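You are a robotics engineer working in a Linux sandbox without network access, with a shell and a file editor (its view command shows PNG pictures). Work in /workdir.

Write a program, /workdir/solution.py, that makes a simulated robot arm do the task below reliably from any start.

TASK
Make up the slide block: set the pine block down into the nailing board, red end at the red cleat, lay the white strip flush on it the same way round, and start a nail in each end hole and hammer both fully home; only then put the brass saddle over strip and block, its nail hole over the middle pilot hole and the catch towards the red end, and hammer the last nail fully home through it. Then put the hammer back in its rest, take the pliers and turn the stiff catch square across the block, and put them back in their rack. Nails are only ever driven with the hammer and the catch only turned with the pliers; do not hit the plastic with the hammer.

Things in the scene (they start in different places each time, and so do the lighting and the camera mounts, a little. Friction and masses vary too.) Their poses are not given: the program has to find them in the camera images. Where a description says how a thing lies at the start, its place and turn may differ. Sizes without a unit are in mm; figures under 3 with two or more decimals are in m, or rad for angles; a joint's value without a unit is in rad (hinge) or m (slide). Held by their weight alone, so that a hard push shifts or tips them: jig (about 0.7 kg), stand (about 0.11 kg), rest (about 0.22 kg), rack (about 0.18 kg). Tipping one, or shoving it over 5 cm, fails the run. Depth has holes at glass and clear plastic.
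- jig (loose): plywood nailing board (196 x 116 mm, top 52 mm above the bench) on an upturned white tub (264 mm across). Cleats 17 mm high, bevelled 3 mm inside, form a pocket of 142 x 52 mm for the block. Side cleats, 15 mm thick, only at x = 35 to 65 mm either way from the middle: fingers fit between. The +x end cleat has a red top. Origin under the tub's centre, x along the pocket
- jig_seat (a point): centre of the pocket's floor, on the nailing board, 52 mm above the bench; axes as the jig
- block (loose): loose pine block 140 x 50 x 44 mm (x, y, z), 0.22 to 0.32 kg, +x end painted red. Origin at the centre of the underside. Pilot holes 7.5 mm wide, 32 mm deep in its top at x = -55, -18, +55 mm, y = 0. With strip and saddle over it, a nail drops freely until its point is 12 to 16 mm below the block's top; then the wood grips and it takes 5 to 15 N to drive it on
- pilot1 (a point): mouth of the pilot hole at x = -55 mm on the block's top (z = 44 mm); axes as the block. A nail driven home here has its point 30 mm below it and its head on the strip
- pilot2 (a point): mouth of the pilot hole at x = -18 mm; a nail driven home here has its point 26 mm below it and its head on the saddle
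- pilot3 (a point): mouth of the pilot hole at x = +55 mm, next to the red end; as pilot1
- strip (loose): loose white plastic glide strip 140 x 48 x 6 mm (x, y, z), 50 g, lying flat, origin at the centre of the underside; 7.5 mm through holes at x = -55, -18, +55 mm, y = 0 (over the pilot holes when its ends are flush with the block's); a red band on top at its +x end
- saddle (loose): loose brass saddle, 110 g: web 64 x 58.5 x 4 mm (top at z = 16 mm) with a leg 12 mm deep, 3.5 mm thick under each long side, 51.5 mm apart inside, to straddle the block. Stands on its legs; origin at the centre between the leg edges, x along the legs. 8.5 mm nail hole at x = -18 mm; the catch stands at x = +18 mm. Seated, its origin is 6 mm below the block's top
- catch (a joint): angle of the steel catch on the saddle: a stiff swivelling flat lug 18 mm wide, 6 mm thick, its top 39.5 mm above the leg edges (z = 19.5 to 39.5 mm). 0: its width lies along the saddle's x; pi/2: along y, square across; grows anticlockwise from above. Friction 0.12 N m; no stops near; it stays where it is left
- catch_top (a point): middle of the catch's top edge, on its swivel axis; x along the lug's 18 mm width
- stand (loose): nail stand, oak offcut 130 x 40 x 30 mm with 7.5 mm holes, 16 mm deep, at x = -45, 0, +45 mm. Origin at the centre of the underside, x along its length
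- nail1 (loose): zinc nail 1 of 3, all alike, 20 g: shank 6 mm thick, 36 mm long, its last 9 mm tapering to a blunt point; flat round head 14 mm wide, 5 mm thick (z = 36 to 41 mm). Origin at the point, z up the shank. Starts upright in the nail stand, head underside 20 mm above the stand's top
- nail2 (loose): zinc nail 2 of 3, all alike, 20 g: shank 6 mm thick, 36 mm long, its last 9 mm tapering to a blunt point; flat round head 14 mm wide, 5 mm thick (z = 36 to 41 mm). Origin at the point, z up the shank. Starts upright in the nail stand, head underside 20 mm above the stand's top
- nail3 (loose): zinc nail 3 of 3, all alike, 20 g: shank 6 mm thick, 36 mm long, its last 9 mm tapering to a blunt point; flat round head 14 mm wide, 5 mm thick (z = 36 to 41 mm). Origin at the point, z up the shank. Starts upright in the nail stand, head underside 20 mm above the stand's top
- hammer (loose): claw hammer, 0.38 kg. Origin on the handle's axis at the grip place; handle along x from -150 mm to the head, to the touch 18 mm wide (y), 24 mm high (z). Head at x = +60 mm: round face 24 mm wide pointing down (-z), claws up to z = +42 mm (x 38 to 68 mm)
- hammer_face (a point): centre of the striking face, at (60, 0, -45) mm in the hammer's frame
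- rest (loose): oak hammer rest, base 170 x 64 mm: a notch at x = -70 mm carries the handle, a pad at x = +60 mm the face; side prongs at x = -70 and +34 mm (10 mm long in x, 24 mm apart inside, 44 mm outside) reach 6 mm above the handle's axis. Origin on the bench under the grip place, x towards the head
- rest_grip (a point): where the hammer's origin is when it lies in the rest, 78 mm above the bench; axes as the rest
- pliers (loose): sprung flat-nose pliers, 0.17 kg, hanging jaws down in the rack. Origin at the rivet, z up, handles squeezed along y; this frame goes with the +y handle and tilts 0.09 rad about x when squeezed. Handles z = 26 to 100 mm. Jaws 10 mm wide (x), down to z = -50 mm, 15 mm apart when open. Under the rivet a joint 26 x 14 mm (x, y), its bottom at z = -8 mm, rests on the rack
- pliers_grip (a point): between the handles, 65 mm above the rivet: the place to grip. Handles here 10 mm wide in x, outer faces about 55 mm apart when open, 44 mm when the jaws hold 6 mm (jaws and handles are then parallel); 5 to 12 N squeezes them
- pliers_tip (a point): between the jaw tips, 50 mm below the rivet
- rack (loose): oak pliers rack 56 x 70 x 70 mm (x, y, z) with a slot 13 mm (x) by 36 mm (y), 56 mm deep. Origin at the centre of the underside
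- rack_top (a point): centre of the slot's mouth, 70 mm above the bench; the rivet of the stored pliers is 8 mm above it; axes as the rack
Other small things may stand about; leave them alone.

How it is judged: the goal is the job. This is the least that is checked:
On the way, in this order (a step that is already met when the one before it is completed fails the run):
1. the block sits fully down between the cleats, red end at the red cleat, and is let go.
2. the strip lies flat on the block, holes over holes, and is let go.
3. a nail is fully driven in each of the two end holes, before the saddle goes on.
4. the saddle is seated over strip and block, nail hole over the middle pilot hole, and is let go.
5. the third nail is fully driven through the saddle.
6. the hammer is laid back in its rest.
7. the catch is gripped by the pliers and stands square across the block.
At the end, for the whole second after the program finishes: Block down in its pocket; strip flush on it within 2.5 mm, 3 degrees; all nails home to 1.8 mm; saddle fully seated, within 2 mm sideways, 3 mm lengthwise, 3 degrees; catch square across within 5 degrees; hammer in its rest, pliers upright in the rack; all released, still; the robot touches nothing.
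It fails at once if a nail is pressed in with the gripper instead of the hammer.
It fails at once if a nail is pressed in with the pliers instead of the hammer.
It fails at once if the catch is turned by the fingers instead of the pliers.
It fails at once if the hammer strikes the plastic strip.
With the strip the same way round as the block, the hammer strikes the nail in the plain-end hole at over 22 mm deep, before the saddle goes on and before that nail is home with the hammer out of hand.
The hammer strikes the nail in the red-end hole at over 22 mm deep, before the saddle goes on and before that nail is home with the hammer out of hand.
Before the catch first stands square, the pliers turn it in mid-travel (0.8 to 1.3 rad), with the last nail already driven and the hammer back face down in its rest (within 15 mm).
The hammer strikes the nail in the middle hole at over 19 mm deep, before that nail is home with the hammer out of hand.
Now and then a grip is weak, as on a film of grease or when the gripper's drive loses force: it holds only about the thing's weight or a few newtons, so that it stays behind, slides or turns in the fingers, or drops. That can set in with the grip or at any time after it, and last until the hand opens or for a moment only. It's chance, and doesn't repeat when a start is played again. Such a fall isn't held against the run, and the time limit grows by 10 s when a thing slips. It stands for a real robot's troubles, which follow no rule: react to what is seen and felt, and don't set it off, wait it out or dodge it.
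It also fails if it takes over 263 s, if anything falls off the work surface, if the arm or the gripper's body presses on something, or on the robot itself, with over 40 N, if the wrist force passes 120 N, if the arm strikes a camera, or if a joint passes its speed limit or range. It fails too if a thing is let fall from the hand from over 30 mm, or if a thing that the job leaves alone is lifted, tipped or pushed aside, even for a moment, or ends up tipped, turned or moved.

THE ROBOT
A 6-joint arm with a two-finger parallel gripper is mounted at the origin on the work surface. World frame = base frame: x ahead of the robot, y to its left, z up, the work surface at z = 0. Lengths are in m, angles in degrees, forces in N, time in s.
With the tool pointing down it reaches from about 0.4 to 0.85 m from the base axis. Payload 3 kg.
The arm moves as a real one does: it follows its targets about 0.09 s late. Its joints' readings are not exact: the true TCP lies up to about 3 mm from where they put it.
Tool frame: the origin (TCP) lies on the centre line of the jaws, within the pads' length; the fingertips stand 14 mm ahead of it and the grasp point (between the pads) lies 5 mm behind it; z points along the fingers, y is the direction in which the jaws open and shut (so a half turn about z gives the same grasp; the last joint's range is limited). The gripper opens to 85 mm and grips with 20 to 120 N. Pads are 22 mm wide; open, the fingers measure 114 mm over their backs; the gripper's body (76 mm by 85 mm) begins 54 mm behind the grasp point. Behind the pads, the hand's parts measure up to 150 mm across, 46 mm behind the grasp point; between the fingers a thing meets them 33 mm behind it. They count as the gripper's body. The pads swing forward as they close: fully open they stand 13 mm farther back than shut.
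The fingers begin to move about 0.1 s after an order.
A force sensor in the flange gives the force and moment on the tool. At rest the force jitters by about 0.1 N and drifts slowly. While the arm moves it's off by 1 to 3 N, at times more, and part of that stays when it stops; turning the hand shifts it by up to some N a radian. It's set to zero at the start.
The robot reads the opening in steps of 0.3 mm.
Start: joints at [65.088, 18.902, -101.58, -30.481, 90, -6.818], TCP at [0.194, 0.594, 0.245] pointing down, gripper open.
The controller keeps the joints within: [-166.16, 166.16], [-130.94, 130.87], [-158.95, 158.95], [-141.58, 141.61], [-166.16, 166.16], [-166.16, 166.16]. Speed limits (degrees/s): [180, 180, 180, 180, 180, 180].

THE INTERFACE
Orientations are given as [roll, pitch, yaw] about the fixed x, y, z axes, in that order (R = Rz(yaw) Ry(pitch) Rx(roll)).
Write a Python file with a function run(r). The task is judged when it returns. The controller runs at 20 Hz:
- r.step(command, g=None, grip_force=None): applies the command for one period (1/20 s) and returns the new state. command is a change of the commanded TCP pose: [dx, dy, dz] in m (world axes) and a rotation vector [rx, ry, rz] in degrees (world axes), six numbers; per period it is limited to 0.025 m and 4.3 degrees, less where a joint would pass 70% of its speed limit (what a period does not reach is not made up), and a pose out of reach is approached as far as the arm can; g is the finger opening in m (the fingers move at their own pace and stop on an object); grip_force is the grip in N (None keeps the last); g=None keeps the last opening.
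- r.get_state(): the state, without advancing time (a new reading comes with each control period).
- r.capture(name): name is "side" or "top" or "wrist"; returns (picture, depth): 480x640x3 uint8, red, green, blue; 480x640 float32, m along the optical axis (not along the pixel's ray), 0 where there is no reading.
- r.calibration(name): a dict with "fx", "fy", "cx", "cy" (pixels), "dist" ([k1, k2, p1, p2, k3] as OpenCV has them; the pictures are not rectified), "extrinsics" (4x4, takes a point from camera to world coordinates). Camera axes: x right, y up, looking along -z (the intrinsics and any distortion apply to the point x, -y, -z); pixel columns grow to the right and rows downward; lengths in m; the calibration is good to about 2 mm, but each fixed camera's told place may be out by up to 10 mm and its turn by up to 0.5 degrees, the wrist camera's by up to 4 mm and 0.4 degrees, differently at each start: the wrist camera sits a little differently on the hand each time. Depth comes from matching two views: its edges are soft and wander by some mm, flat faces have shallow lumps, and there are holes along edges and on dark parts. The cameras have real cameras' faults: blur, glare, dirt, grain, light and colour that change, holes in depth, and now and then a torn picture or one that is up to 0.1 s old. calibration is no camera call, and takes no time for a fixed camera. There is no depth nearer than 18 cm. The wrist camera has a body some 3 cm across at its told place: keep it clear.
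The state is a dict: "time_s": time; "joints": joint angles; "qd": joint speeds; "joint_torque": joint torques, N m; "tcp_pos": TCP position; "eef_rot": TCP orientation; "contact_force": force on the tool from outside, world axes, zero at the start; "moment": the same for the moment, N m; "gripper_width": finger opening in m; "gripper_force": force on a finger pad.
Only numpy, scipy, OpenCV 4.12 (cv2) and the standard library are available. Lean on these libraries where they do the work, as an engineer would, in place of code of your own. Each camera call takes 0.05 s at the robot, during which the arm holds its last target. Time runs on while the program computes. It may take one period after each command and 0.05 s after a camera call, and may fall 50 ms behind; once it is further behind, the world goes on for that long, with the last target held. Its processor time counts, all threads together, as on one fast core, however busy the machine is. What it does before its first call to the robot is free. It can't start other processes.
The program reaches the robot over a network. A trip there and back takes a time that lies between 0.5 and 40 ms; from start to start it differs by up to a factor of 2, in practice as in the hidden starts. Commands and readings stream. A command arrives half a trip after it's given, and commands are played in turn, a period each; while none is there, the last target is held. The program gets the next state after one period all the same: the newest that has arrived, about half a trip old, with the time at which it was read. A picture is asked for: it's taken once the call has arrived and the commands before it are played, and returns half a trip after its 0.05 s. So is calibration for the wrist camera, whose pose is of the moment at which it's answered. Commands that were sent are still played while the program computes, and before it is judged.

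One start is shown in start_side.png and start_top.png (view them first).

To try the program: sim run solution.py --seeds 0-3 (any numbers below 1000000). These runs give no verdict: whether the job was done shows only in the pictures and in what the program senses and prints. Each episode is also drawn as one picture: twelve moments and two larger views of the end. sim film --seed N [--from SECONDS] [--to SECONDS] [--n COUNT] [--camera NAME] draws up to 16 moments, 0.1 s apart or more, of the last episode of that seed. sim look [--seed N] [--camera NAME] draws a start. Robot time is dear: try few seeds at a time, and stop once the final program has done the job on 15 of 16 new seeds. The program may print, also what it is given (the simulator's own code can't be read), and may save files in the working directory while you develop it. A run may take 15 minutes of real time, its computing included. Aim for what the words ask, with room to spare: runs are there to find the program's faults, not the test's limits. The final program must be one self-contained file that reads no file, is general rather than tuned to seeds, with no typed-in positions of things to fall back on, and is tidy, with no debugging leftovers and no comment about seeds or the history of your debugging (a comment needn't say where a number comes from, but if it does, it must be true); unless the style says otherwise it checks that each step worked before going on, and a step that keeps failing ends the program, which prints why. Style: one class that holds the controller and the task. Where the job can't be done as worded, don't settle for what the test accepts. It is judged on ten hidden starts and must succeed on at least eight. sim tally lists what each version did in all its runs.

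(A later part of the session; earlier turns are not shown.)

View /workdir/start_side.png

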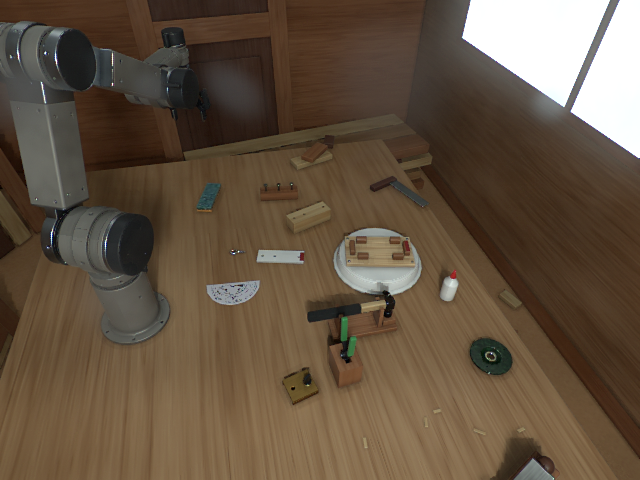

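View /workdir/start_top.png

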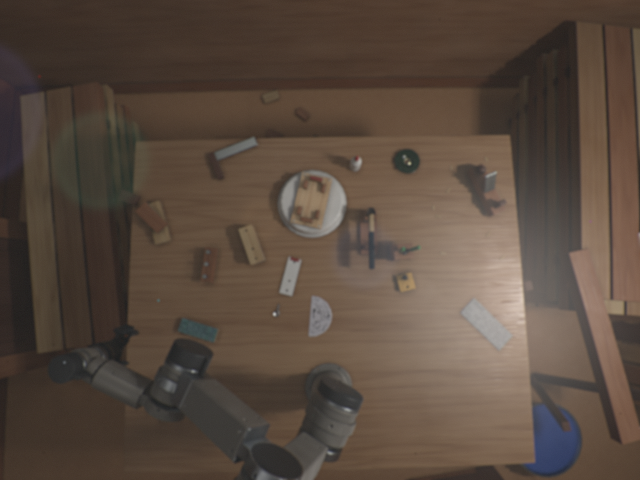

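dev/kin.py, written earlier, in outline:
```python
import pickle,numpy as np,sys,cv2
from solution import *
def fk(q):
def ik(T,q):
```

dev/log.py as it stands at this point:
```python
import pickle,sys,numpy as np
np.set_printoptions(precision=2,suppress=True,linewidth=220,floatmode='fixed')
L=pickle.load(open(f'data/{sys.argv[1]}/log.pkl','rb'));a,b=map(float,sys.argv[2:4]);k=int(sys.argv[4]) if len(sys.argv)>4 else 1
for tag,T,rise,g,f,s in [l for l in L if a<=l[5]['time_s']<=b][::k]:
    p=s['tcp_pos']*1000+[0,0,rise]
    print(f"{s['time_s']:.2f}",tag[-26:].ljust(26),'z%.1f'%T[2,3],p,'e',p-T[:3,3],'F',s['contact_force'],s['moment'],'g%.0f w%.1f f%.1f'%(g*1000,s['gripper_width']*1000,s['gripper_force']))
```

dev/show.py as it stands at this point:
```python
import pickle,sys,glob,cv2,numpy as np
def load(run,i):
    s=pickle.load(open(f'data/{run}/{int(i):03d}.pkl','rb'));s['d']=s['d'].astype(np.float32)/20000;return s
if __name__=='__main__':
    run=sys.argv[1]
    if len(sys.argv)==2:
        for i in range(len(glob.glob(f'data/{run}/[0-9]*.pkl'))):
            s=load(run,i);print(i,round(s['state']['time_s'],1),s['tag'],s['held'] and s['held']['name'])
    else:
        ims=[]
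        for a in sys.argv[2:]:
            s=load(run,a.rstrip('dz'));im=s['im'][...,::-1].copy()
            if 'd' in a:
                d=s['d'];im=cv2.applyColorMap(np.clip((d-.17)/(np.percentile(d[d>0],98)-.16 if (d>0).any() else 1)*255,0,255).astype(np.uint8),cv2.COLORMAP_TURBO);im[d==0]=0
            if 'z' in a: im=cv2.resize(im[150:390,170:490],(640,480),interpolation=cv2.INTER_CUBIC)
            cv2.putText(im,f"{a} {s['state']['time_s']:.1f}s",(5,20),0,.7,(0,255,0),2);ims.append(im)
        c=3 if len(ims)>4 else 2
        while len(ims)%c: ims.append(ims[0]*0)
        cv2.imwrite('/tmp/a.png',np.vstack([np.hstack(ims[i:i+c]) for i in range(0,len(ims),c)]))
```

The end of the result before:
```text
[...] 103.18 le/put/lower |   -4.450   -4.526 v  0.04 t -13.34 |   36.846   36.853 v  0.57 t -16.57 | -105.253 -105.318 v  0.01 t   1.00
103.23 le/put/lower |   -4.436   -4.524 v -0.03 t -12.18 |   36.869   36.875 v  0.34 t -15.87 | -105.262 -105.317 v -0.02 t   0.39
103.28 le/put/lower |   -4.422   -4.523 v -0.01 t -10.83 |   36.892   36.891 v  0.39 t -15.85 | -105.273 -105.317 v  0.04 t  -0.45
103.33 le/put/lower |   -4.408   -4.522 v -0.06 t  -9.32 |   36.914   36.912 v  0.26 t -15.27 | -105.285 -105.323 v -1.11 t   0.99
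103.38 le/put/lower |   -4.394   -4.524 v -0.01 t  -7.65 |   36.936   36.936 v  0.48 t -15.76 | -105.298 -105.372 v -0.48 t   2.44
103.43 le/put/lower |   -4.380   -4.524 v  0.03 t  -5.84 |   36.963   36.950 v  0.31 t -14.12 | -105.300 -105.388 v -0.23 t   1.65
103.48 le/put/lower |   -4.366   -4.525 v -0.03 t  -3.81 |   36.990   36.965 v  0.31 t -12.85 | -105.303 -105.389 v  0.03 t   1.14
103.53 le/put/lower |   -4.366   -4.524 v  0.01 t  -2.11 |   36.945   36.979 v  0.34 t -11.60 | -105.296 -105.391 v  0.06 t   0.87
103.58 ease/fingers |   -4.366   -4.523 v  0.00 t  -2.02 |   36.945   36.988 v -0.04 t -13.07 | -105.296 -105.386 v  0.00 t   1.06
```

```bash
cd /workdir; cat > dev/ident.py <<'E'
import sys;sys.path.insert(0,'dev')
from kin import *
print(fk([65.088, 18.902, -101.58, -30.481, 90, -6.818]))
L=pickle.load(open('data/s1/log.pkl','rb'))
t=np.array([l[5]['time_s'] for l in L]);q=np.array([l[5]['joints'] for l in L])
qc=np.array([ik(at_height(l[1],l[1][2,3]-l[2]),l[5]['joints']) for l in L]);tau=np.array([l[5]['joint_torque'] for l in L]);qd=np.array([l[5]['qd'] for l in L])
np.savez('/tmp/id.npz',t=t,q=q,qc=qc,tau=tau,qd=qd)
acc=np.gradient(qd,t,axis=0)
for j in range(6):
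    a2=np.radians(q[:,1]);a3=np.radians(q[:,1]-q[:,2])
    m=(abs(qd[:,j])>.4)&(abs(acc).max(1)<40)
    A=np.c_[np.sign(qd[:,j]),qd[:,j],acc[:,j],np.sin(a2),np.sin(a3),np.ones(len(t))]
    if m.sum()>20:
        r=least_squares(lambda w:A[m]@w-tau[m,j],np.zeros(6),loss='soft_l1');print('J',j+1,'fric',r.x,np.median(abs(r.fun)))
    # stuck stretches: tau = kp*qc_delayed + ki*int(e) + c
    st=abs(qd[:,j])<.15;segs=[];i=0
    while i<len(t):
        k=i
        while k<len(t) and st[k]:k+=1
        if k-i>=4 and np.ptp(tau[i:k,j])>0.5*abs(r.x[0]): segs.append((i,k))
        i=k+1
    best=[]
    for dl in (0.04,0.06,0.08,0.1,0.12):
        c=np.interp(t-dl,t,qc[:,j]);v=(np.interp(t-dl+.025,t,qc[:,j])-np.interp(t-dl-.025,t,qc[:,j]))/.05;X=[];Y=[]
        for i,k in segs:
            e=c[i:k]-q[i:k,j].mean();I=np.r_[0,np.cumsum((e[1:]+e[:-1])/2*np.diff(t[i:k]))]
            N=np.c_[np.ones(k-i),t[i:k]-t[i]];M=np.c_[e,I,v[i:k],tau[i:k,j]];M=M-N@np.linalg.lstsq(N,M,rcond=None)[0];X.append(M)
        if not X: continue
        X=np.vstack(X);s=least_squares(lambda w:X[:,:3]@w-X[:,3],np.zeros(3),loss='soft_l1',f_scale=.1);best.append((s.cost,dl,s.x))
    if best: c,dl,w=min(best,key=lambda b:b[0]);print('   kp ki kd',w,'delay',dl,'Ti',w[0]/w[1],'band',r.x[0]/w[0],'area',r.x[0]/w[1],len(segs))
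E
python3 dev/ident.py
```

```text
[[  0.311  -0.951   0.    194.117]
 [  0.951   0.311   0.    594.089]
 [ -0.      0.      1.    245.292]
 [  0.      0.      0.      1.   ]]
J 1 fric [15.507  0.128  0.036  0.041  0.053 -0.031] 0.061373944766144106
   kp ki kd [ 66.974 178.677  -0.166] delay 0.06 Ti 0.3748318071836712 band 0.2315331981238898 area 0.0867860070757926 38
J 2 fric [ 29.4     0.257   0.063 -43.11  -19.908  -7.576] 0.5542494089294627
   kp ki kd [101.302  -1.739   0.009] delay 0.06 Ti -58.26487180095104 band 0.2902163816192393 area -16.909420269580863 32
J 3 fric [15.798  0.12   0.021  0.254 21.363  5.025] 0.33932749866309475
   kp ki kd [ 45.511 205.137  -0.266] delay 0.06 Ti 0.22185886137304886 band 0.3471129186419325 area 0.07701007689777489 45
J 4 fric [ 7.613  0.062  0.014 -0.221 -0.075 -5.693] 0.2204299254328168
   kp ki kd [24.068 27.529  0.142] delay 0.08 Ti 0.8742647271545497 band 0.3163184096897806 area 0.2765460281413971 39
   kp ki kd [    69.816 -13085.396    -30.83 ] delay 0.1 Ti -0.005335442017241517 band 0.10904476284145731 area -0.0005818020094244478 1
J 6 fric [ 1.308  0.01   0.002 -0.092 -0.071  0.073] 0.025757085928826084
   kp ki kd [ 5.643 21.263 -0.006] delay 0.08 Ti 0.2653840210767924 band 0.23182557261218345 area 0.06152280264825115 48
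```

```bash
cd /workdir; cat > dev/probe3.py <<'E'
import numpy as np, pickle
from scipy.spatial.transform import Rotation
src=open('solution.py').read().split('PERIOD = ')[0]; exec(src)
FLIP=frame(roll=180)
def fk(q):
    return frame(0,0,275.52,q[0],q[1])@frame(0,0,361.9,pitch=-q[2])@frame(0,74.19,314.84,pitch=q[3])@frame(0,0,232.02,q[4]-90)@frame(212.9,pitch=-90)@frame(yaw=-q[5])
def ik(T):
    w=apply(T,(0,0,212.9)); reach=np.sqrt(w[0]**2+w[1]**2-74.19**2)
    q1=np.degrees(np.arctan2(w[1],w[0])-np.arctan2(74.19,reach))
    lean,q5,q6=Rotation.from_matrix((frame(yaw=-q1)@T@frame(pitch=90))[:3,:3]@frame(pitch=-0)[:3,:3]).as_euler('YZX',degrees=True)
    a,b=reach-232.02*np.sin(np.radians(lean)),w[2]-275.52-232.02*np.cos(np.radians(lean))
    bend=np.arccos((a*a+b*b-361.9**2-314.84**2)/(2*361.9*314.84))
    q2=np.degrees(np.arctan2(a,b)-np.arctan2(314.84*np.sin(bend),361.9+314.84*np.cos(bend)));q3=-np.degrees(bend)
    return np.array([q1,q2,q3,lean-q2+q3,q5+90,q6])
START=np.array([65.088, 18.902, -101.58, -30.481, 90, -6.818])
def run(r):
    L=[];S=dict(sent=fk(START),T=fk(START),q=START.copy(),dirn=np.zeros(6),kick=np.zeros(6),gain=0,tag='',ext=START.copy())
    BAND=np.array([.19,.25,.27,.27,.2,.2])
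    def tick(T):
        q=ik(T);d=q-S['ext'];flip=(d*S['dirn']<=0)&(abs(d)>0.01);new=np.where(flip,np.sign(d),S['dirn'])
        S['ext']=np.where(d*new>0,q,S['ext'])
        S['kick']=S['kick']*0.8+S['gain']*BAND*(new-S['dirn']);S['dirn']=new
        C=fk(q+S['kick']);c=difference(S['sent'],C);S['sent']=C;S['T']=T
        s=r.step(np.r_[c[:3]/1000,c[3:]]);L.append((S['tag'],T,q,q+S['kick'],s))
    def move(G,speed=420,acc=1800):
        A=S['T'];ch=difference(A,G);w=norm(ch[:3]);t=max(1.5*w/speed,np.sqrt(6*w/acc),1.5*norm(ch[3:])/80,.05)
        for u in np.linspace(0,1,int(np.ceil(t/.05))+1)[1:]: tick(displaced(A,ch*u*u*(3-2*u)))
    def wait(t):
        for i in range(round(t*20)): tick(S['T'])
    wait(.5)
    move(frame(600,100,260));wait(.7)
    S['tag']='id';q0=ik(S['T'])
    for sg,n in ((1,12),(0,10),(-1,24),(0,10),(1,12),(0,8)):
        for i in range(n): q0=q0+sg*0.06;tick(fk(q0))
    for g in (0,.7,1.0):
        S['gain']=g;S['tag']=f'g{g}'
        move(frame(560,250,200,10));move(frame(700,50,200));move(frame(700,50,185));wait(.8)
        for i in range(20): tick(at_height(S['T'],S['T'][2,3]-.5))
        wait(.5);move(frame(700,50,195),speed=60);move(frame(700,50,210))
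        for k in range(2): move(frame(700,50,175),acc=5000);wait(.2);move(frame(700,50,205),acc=3000)
        wait(.3);move(frame(700.0,51,205));wait(.8)
    pickle.dump(L,open('data/probe3.pkl','wb'))
if __name__=='__main__' and 0: pass
E
python3 - <<'E'
exec(open('/workdir/dev/probe3.py').read())
for q in (START,[10,20,-110,-60,70,40],[-30,30,-90,10,120,-120]): print(ik(fk(np.array(q,float))))
E
```

```text
[  65.088   18.902 -101.58   -30.481   90.      -6.818]
[  10.   20. -110.  -60.   70.   40.]
[ -30.   30.  -90.   10.  120. -120.]
```

```bash
cd /workdir; sim run dev/probe3.py --seeds 7; cat > dev/v4.py <<'E'
import sys;sys.path.insert(0,'dev')
from kin import *
L=pickle.load(open('data/probe3.pkl','rb'))
t=np.array([l[4]['time_s'] for l in L]);q=np.array([l[4]['joints'] for l in L]);qc=np.array([l[3] for l in L]);tau=np.array([l[4]['joint_torque'] for l in L]);qd=np.array([l[4]['qd'] for l in L]);tag=np.array([l[0] for l in L])
m=tag=='id'
plot(t[m],[(q[m,i]-q[m,i][0],qc[m,i]-q[m,i][0],(tau[m,i]-tau[m,i].mean())/np.ptp(tau[m,i])) for i in range(6)],'/tmp/b.png',[1]*6,list('123456'))
for j in range(6):
    up=np.median(tau[m&(qd[:,j]>.6),j]);dn=np.median(tau[m&(qd[:,j]<-.6),j]);F=(up-dn)/2;best=[]
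    idx=np.where(m)[0];sel=(abs(qd[idx,j])<.15)
    for dl in (.04,.05,.06,.07,.08,.09,.1):
        e=np.interp(t[idx]-dl,t,qc[:,j])-q[idx,j];I=np.r_[0,np.cumsum((e[1:]+e[:-1])/2*.05)];v=(np.interp(t[idx]-dl+.025,t,qc[:,j])-np.interp(t[idx]-dl-.025,t,qc[:,j]))/.05
        A=np.c_[e,I,v-qd[idx,j],np.ones(len(e)),t[idx]-t[idx][0]];w,res=np.linalg.lstsq(A,tau[idx,j],rcond=None)[:2];best.append((res[0],dl,w))
    c,dl,w=min(best,key=lambda b:b[0]);print(j+1,'F %.2f'%F,w[:3],dl,'rms %.2f Ti %.3f band %.3f area %.4f'%(np.sqrt(c/len(e)),w[0]/w[1],F/w[0],F/w[1]))
m=np.array([x.startswith('g') for x in tag]);P=np.array([l[4]['tcp_pos']*1000 for l in L]);T=np.array([l[1][:3,3] for l in L]);E=P-np.array([np.interp(t-.125,t,T[:,i]) for i in range(3)]).T
pit=np.array([l[4]['eef_rot'][1] for l in L])
plot(t[m],[(E[m,0],),(E[m,1],),(E[m,2],),(pit[m],),(T[m,2]-195,P[m,2]-195)],'/tmp/a.png',[4,4,4,1,30],['x','y','z','pitch','zt'])
E
python3 dev/v4.py
```

View /tmp/a.png

```text
seed 7: ran (31.67 s)
  peaks (forces smoothed over 0.04 s; joint_speed as a share of its limit): {'wrist_N': 2.71, 'joint_speed': 0.25}
seed 7 drawn, picture: /workdir/pics/film_4_7.png
1 run
1 F 15.63 [ 52.561 192.835   3.618] 0.1 rms 0.65 Ti 0.273 band 0.297 area 0.0811
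2 F 28.92 [105.157 356.418   4.971] 0.1 rms 1.70 Ti 0.295 band 0.275 area 0.0811
3 F 16.35 [ 56.063 196.391   1.745] 0.1 rms 0.87 Ti 0.285 band 0.292 area 0.0833
4 F 7.74 [26.867 93.727  0.401] 0.1 rms 0.43 Ti 0.287 band 0.288 area 0.0825
5 F 1.55 [ 6.65  22.993  0.075] 0.1 rms 0.08 Ti 0.289 band 0.233 area 0.0674
6 F 1.33 [ 6.663 21.854  0.033] 0.1 rms 0.11 Ti 0.305 band 0.200 area 0.0609
```

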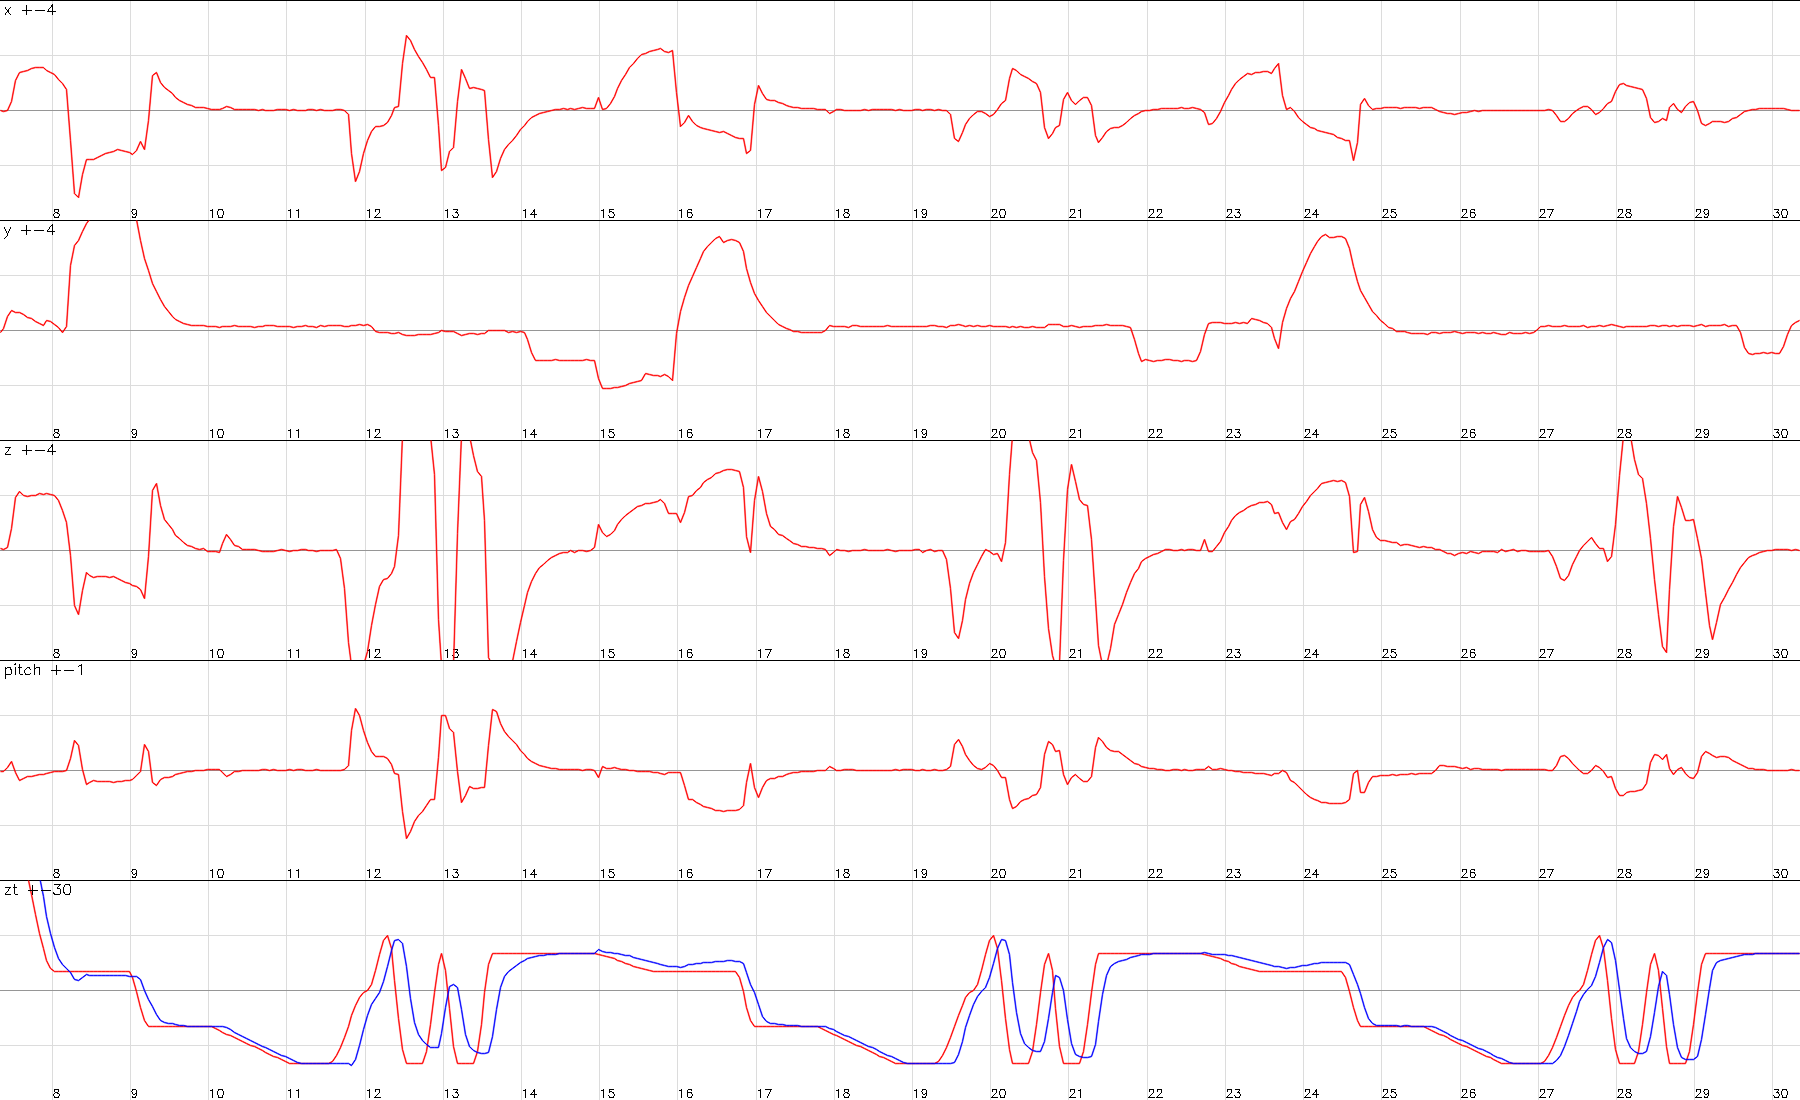

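```bash
cd /workdir; python3 dev/log.py s1 114.6 116.6 | cut -c1-175; sim film --seed 1 --from 115.2 --to 116.7 --n 16 --camera wrist
```

```text
114.61 start_nail/put/lower       z146.9 [628.29  19.20 147.38] e [-0.30 -0.86  0.50] F [-5.28 -0.45  0.33] [-0.00  0.02 -0.00] g0 w11.4 f29.2
114.66 start_nail/put/lower       z146.4 [628.32  19.18 146.90] e [-0.26 -0.93  0.52] F [-5.42 -0.58  0.16] [-0.00 -0.00  0.00] g0 w11.4 f29.2
114.71 start_nail/put/lower       z145.9 [628.34  19.20 146.41] e [-0.25 -0.96  0.53] F [-5.66 -0.46  0.54] [-0.01  0.02 -0.02] g0 w11.4 f29.2
114.76 start_nail/put/lower       z145.4 [628.35  19.20 145.91] e [-0.23 -1.01  0.54] F [-5.78 -0.34  0.62] [-0.01  0.02 -0.01] g0 w11.4 f29.2
114.81 start_nail/put/lower       z144.9 [628.36  19.17 145.40] e [-0.21 -1.08  0.52] F [-5.62 -0.68  0.13] [-0.00  0.03 -0.01] g0 w11.4 f29.2
114.86 start_nail/put/lower       z144.4 [628.36  19.18 144.95] e [-0.20 -1.12  0.57] F [-5.74 -0.56  0.39] [ 0.00  0.02 -0.01] g0 w11.4 f29.2
114.91 start_nail/put/lower       z143.9 [628.35  19.22 144.44] e [-0.20 -1.13  0.56] F [-5.23 -0.51  0.32] [-0.02  0.00 -0.01] g0 w11.4 f29.2
114.96 start_nail/put/lower       z143.4 [628.34  19.22 143.89] e [-0.21 -1.18  0.52] F [-5.51 -0.94 -0.02] [-0.01  0.02 -0.01] g0 w11.4 f29.2
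115.01 start_nail/put/lower       z142.9 [628.37  19.17 143.46] e [-0.18 -1.27  0.58] F [-5.82 -0.19  0.14] [-0.01  0.02 -0.01] g0 w11.4 f29.2
115.06 start_nail/put/lower       z142.4 [628.34  19.21 142.94] e [-0.19 -1.28  0.56] F [-5.37 -0.66  0.18] [-0.01  0.02 -0.02] g0 w11.4 f29.2
115.11 start_nail/put/lower       z141.9 [628.32  19.20 142.40] e [-0.21 -1.34  0.53] F [-5.40 -0.51  0.13] [ 0.00  0.02 -0.01] g0 w11.4 f29.2
115.16 start_nail/put/lower       z141.4 [628.33  19.18 141.93] e [-0.20 -1.41  0.56] F [-5.26 -0.56  0.16] [-0.01  0.02 -0.00] g0 w11.4 f29.2
115.21 start_nail/put/lower       z140.9 [628.33  19.20 141.47] e [-0.20 -1.43  0.59] F [-5.42 -0.63 -0.04] [-0.02  0.02 -0.01] g0 w11.4 f29.2
115.26 start_nail/put/lower       z140.4 [628.33  19.16 140.93] e [-0.19 -1.52  0.56] F [-5.44 -0.77  0.21] [ 0.00  0.03 -0.01] g0 w11.4 f29.2
115.31 start_nail/put/lower       z139.9 [628.32  19.20 140.44] e [-0.19 -1.53  0.56] F [-4.95 -0.59  0.20] [-0.03  0.01 -0.01] g0 w11.4 f29.2
115.36 start_nail/put/lower       z139.4 [628.33  19.20 139.95] e [-0.18 -1.58  0.58] F [-4.92 -0.80  0.67] [-0.05  0.01 -0.02] g0 w11.4 f29.2
115.41 start_nail/put/lower       z138.9 [628.34  19.18 139.47] e [-0.17 -1.65  0.59] F [-4.74 -0.91  0.51] [-0.07 -0.00 -0.02] g0 w11.4 f29.2
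115.46 start_nail/put/lower       z138.4 [628.34  19.18 138.95] e [-0.16 -1.70  0.57] F [-4.99 -0.40  1.05] [-0.07  0.01 -0.01] g0 w11.4 f29.2
115.51 start_nail/put/lower       z137.9 [628.34  19.20 138.47] e [-0.16 -1.73  0.60] F [-5.37 -0.51  0.78] [-0.06  0.01 -0.01] g0 w11.4 f29.2
115.56 start_nail/put/lower       z137.4 [628.33  19.21 137.95] e [-0.17 -1.76  0.57] F [-5.40 -1.01  0.32] [-0.05  0.01 -0.00] g0 w11.4 f29.2
115.61 start_nail/put/lower       z136.9 [628.32  19.17 137.47] e [-0.17 -1.85  0.60] F [-5.34 -0.83  0.39] [-0.06  0.01  0.00] g0 w11.4 f29.2
115.66 start_nail/put/lower       z136.4 [628.34  19.19 136.94] e [-0.15 -1.87  0.57] F [-5.38 -0.83  0.32] [-0.08  0.02 -0.00] g0 w11.4 f29.2
115.71 start_nail/put/lower       z136.2 [628.34  19.43 136.48] e [-0.14 -1.69  0.28] F [-5.30 -1.01  0.01] [-0.05  0.01 -0.02] g0 w11.4 f29.2
115.76 start_nail/put/lower       z135.2 [628.33  19.45 135.97] e [-0.15 -1.68  0.77] F [-5.28 -1.55 -0.04] [-0.12  0.02  0.00] g0 w11.4 f29.2
115.81 start_nail/put/lower       z134.2 [628.29  19.90 135.54] e [-0.18 -1.23  1.34] F [-5.09 -1.49  0.75] [-0.17 -0.02 -0.01] g0 w11.4 f29.2
115.86 start_nail/put/lower       z133.2 [628.37  20.24 134.92] e [-0.10 -0.83  1.72] F [-5.19 -2.15  0.95] [-0.32 -0.05 -0.02] g0 w11.4 f29.3
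115.91 start_nail/put/lower       z132.2 [628.41  20.45 134.06] e [-0.06 -0.52  1.86] F [-4.58 -2.93  1.00] [-0.42 -0.08 -0.03] g0 w11.4 f29.3
115.96 start_nail/put/lower       z132.2 [628.40  20.54 133.05] e [-0.05 -0.29  0.85] F [-4.77 -2.60  1.27] [-0.48 -0.11  0.00] g0 w11.4 f29.3
116.01 start_nail/put/lower       z132.2 [628.35  20.56 132.12] e [-0.09 -0.11 -0.08] F [-4.57 -3.13  1.23] [-0.50 -0.12 -0.01] g0 w11.4 f29.3
116.06 start_nail/release/fingers z132.2 [628.29  20.53 131.67] e [-0.15 -0.14 -0.53] F [-4.82 -3.15  1.64] [-0.55 -0.13 -0.02] g23 w11.4 f29.3
116.11 start_nail/release/fingers z132.2 [628.27  20.55 131.56] e [-0.17 -0.12 -0.64] F [-4.82 -3.22  1.64] [-0.52 -0.15 -0.01] g23 w11.4 f29.3
116.16 start_nail/release/fingers z132.2 [628.27  20.59 131.52] e [-0.17 -0.08 -0.68] F [-5.09 -2.49  1.18] [-0.41 -0.10 -0.03] g23 w12.8 f7.6
116.21 start_nail/release/fingers z132.2 [628.20  20.60 131.46] e [-0.24 -0.07 -0.74] F [-5.25 -0.41  0.92] [-0.02  0.01 -0.01] g23 w19.7 f0.0
116.26 start_nail/release/fingers z132.2 [628.17  20.60 131.43] e [-0.27 -0.08 -0.77] F [-5.05 -0.37  0.94] [-0.01  0.02 -0.01] g23 w23.4 f0.0
116.31 start_nail/release/fingers z132.2 [628.17  20.59 131.42] e [-0.27 -0.08 -0.78] F [-5.46 -0.47  1.04] [ 0.00 -0.00 -0.01] g23 w23.4 f0.0
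116.36 art_nail/release/lift/move z133.9 [628.16  20.60 131.39] e [-0.28 -0.08 -2.48] F [-5.38 -0.42  1.05] [ 0.01  0.01 -0.01] g23 w23.4 f0.0
116.41 art_nail/release/lift/move z138.1 [628.17  20.61 131.42] e [-0.27 -0.06 -6.73] F [-5.18 -0.56  0.75] [-0.01  0.02 -0.01] g23 w23.4 f0.0
116.46 art_nail/release/lift/move z144.0 [628.17  20.63 131.43] e [ -0.27  -0.05 -12.58] F [-5.24 -0.33  0.73] [-0.02 -0.02  0.00] g23 w23.4 f0.0
116.51 art_nail/release/lift/move z150.4 [627.33  20.68 132.50] e [ -1.11   0.00 -17.89] F [-5.25 -0.52 -0.52] [-0.01 -0.01 -0.01] g23 w23.4 f0.0
116.56 art_nail/release/lift/move z156.3 [625.31  20.87 135.26] e [ -3.13   0.19 -20.99] F [-6.22 -0.86 -2.27] [-0.00  0.09 -0.01] g23 w23.4 f0.0
picture: /workdir/pics/part_0_1.png
```

View /workdir/pics/part_0_1.png

```bash
cd /workdir; sim film --seed 1 --from 115.5 --to 125 --n 4 --camera side; python3 dev/show.py s1 40z 41z 41dz 24z 24dz 45z
```

View /tmp/a.png

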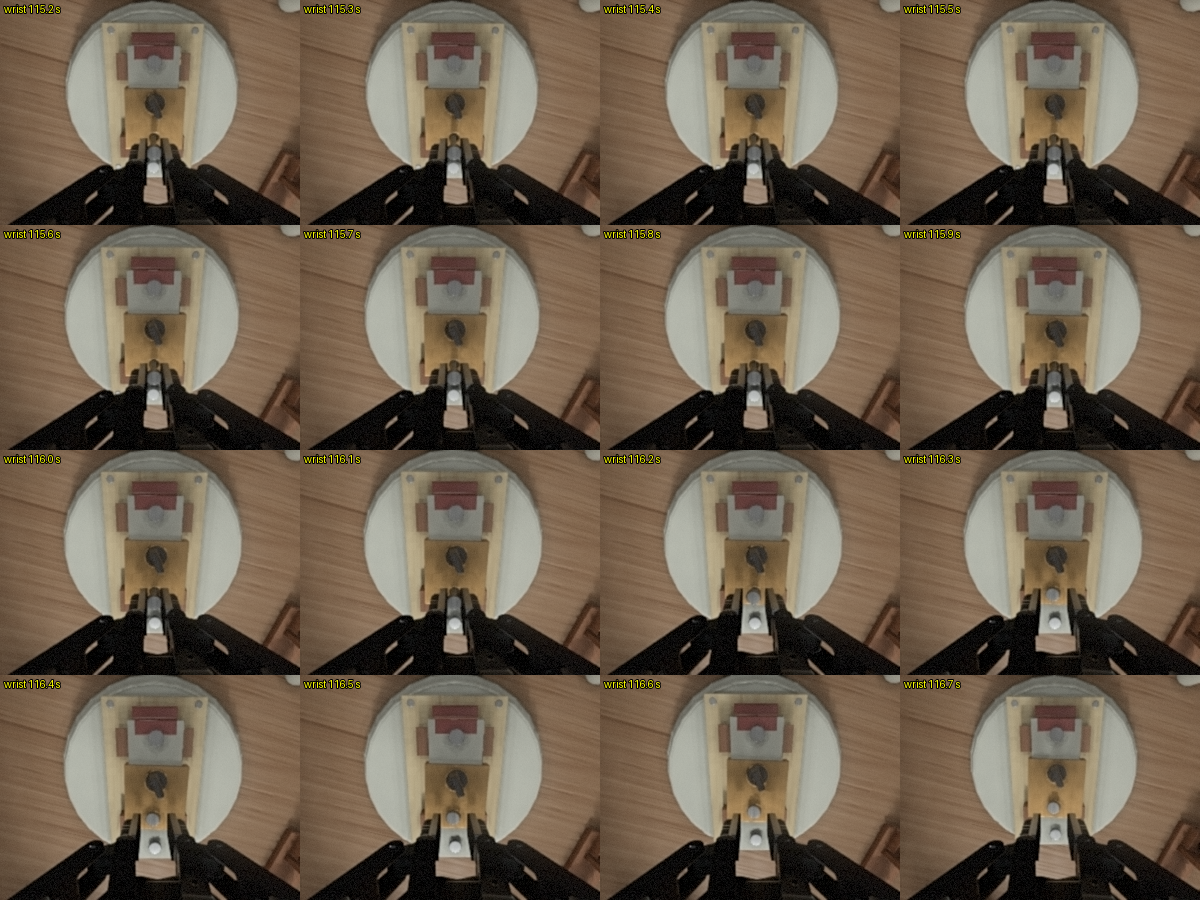

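```text
picture: /workdir/pics/part_1_1.png
```

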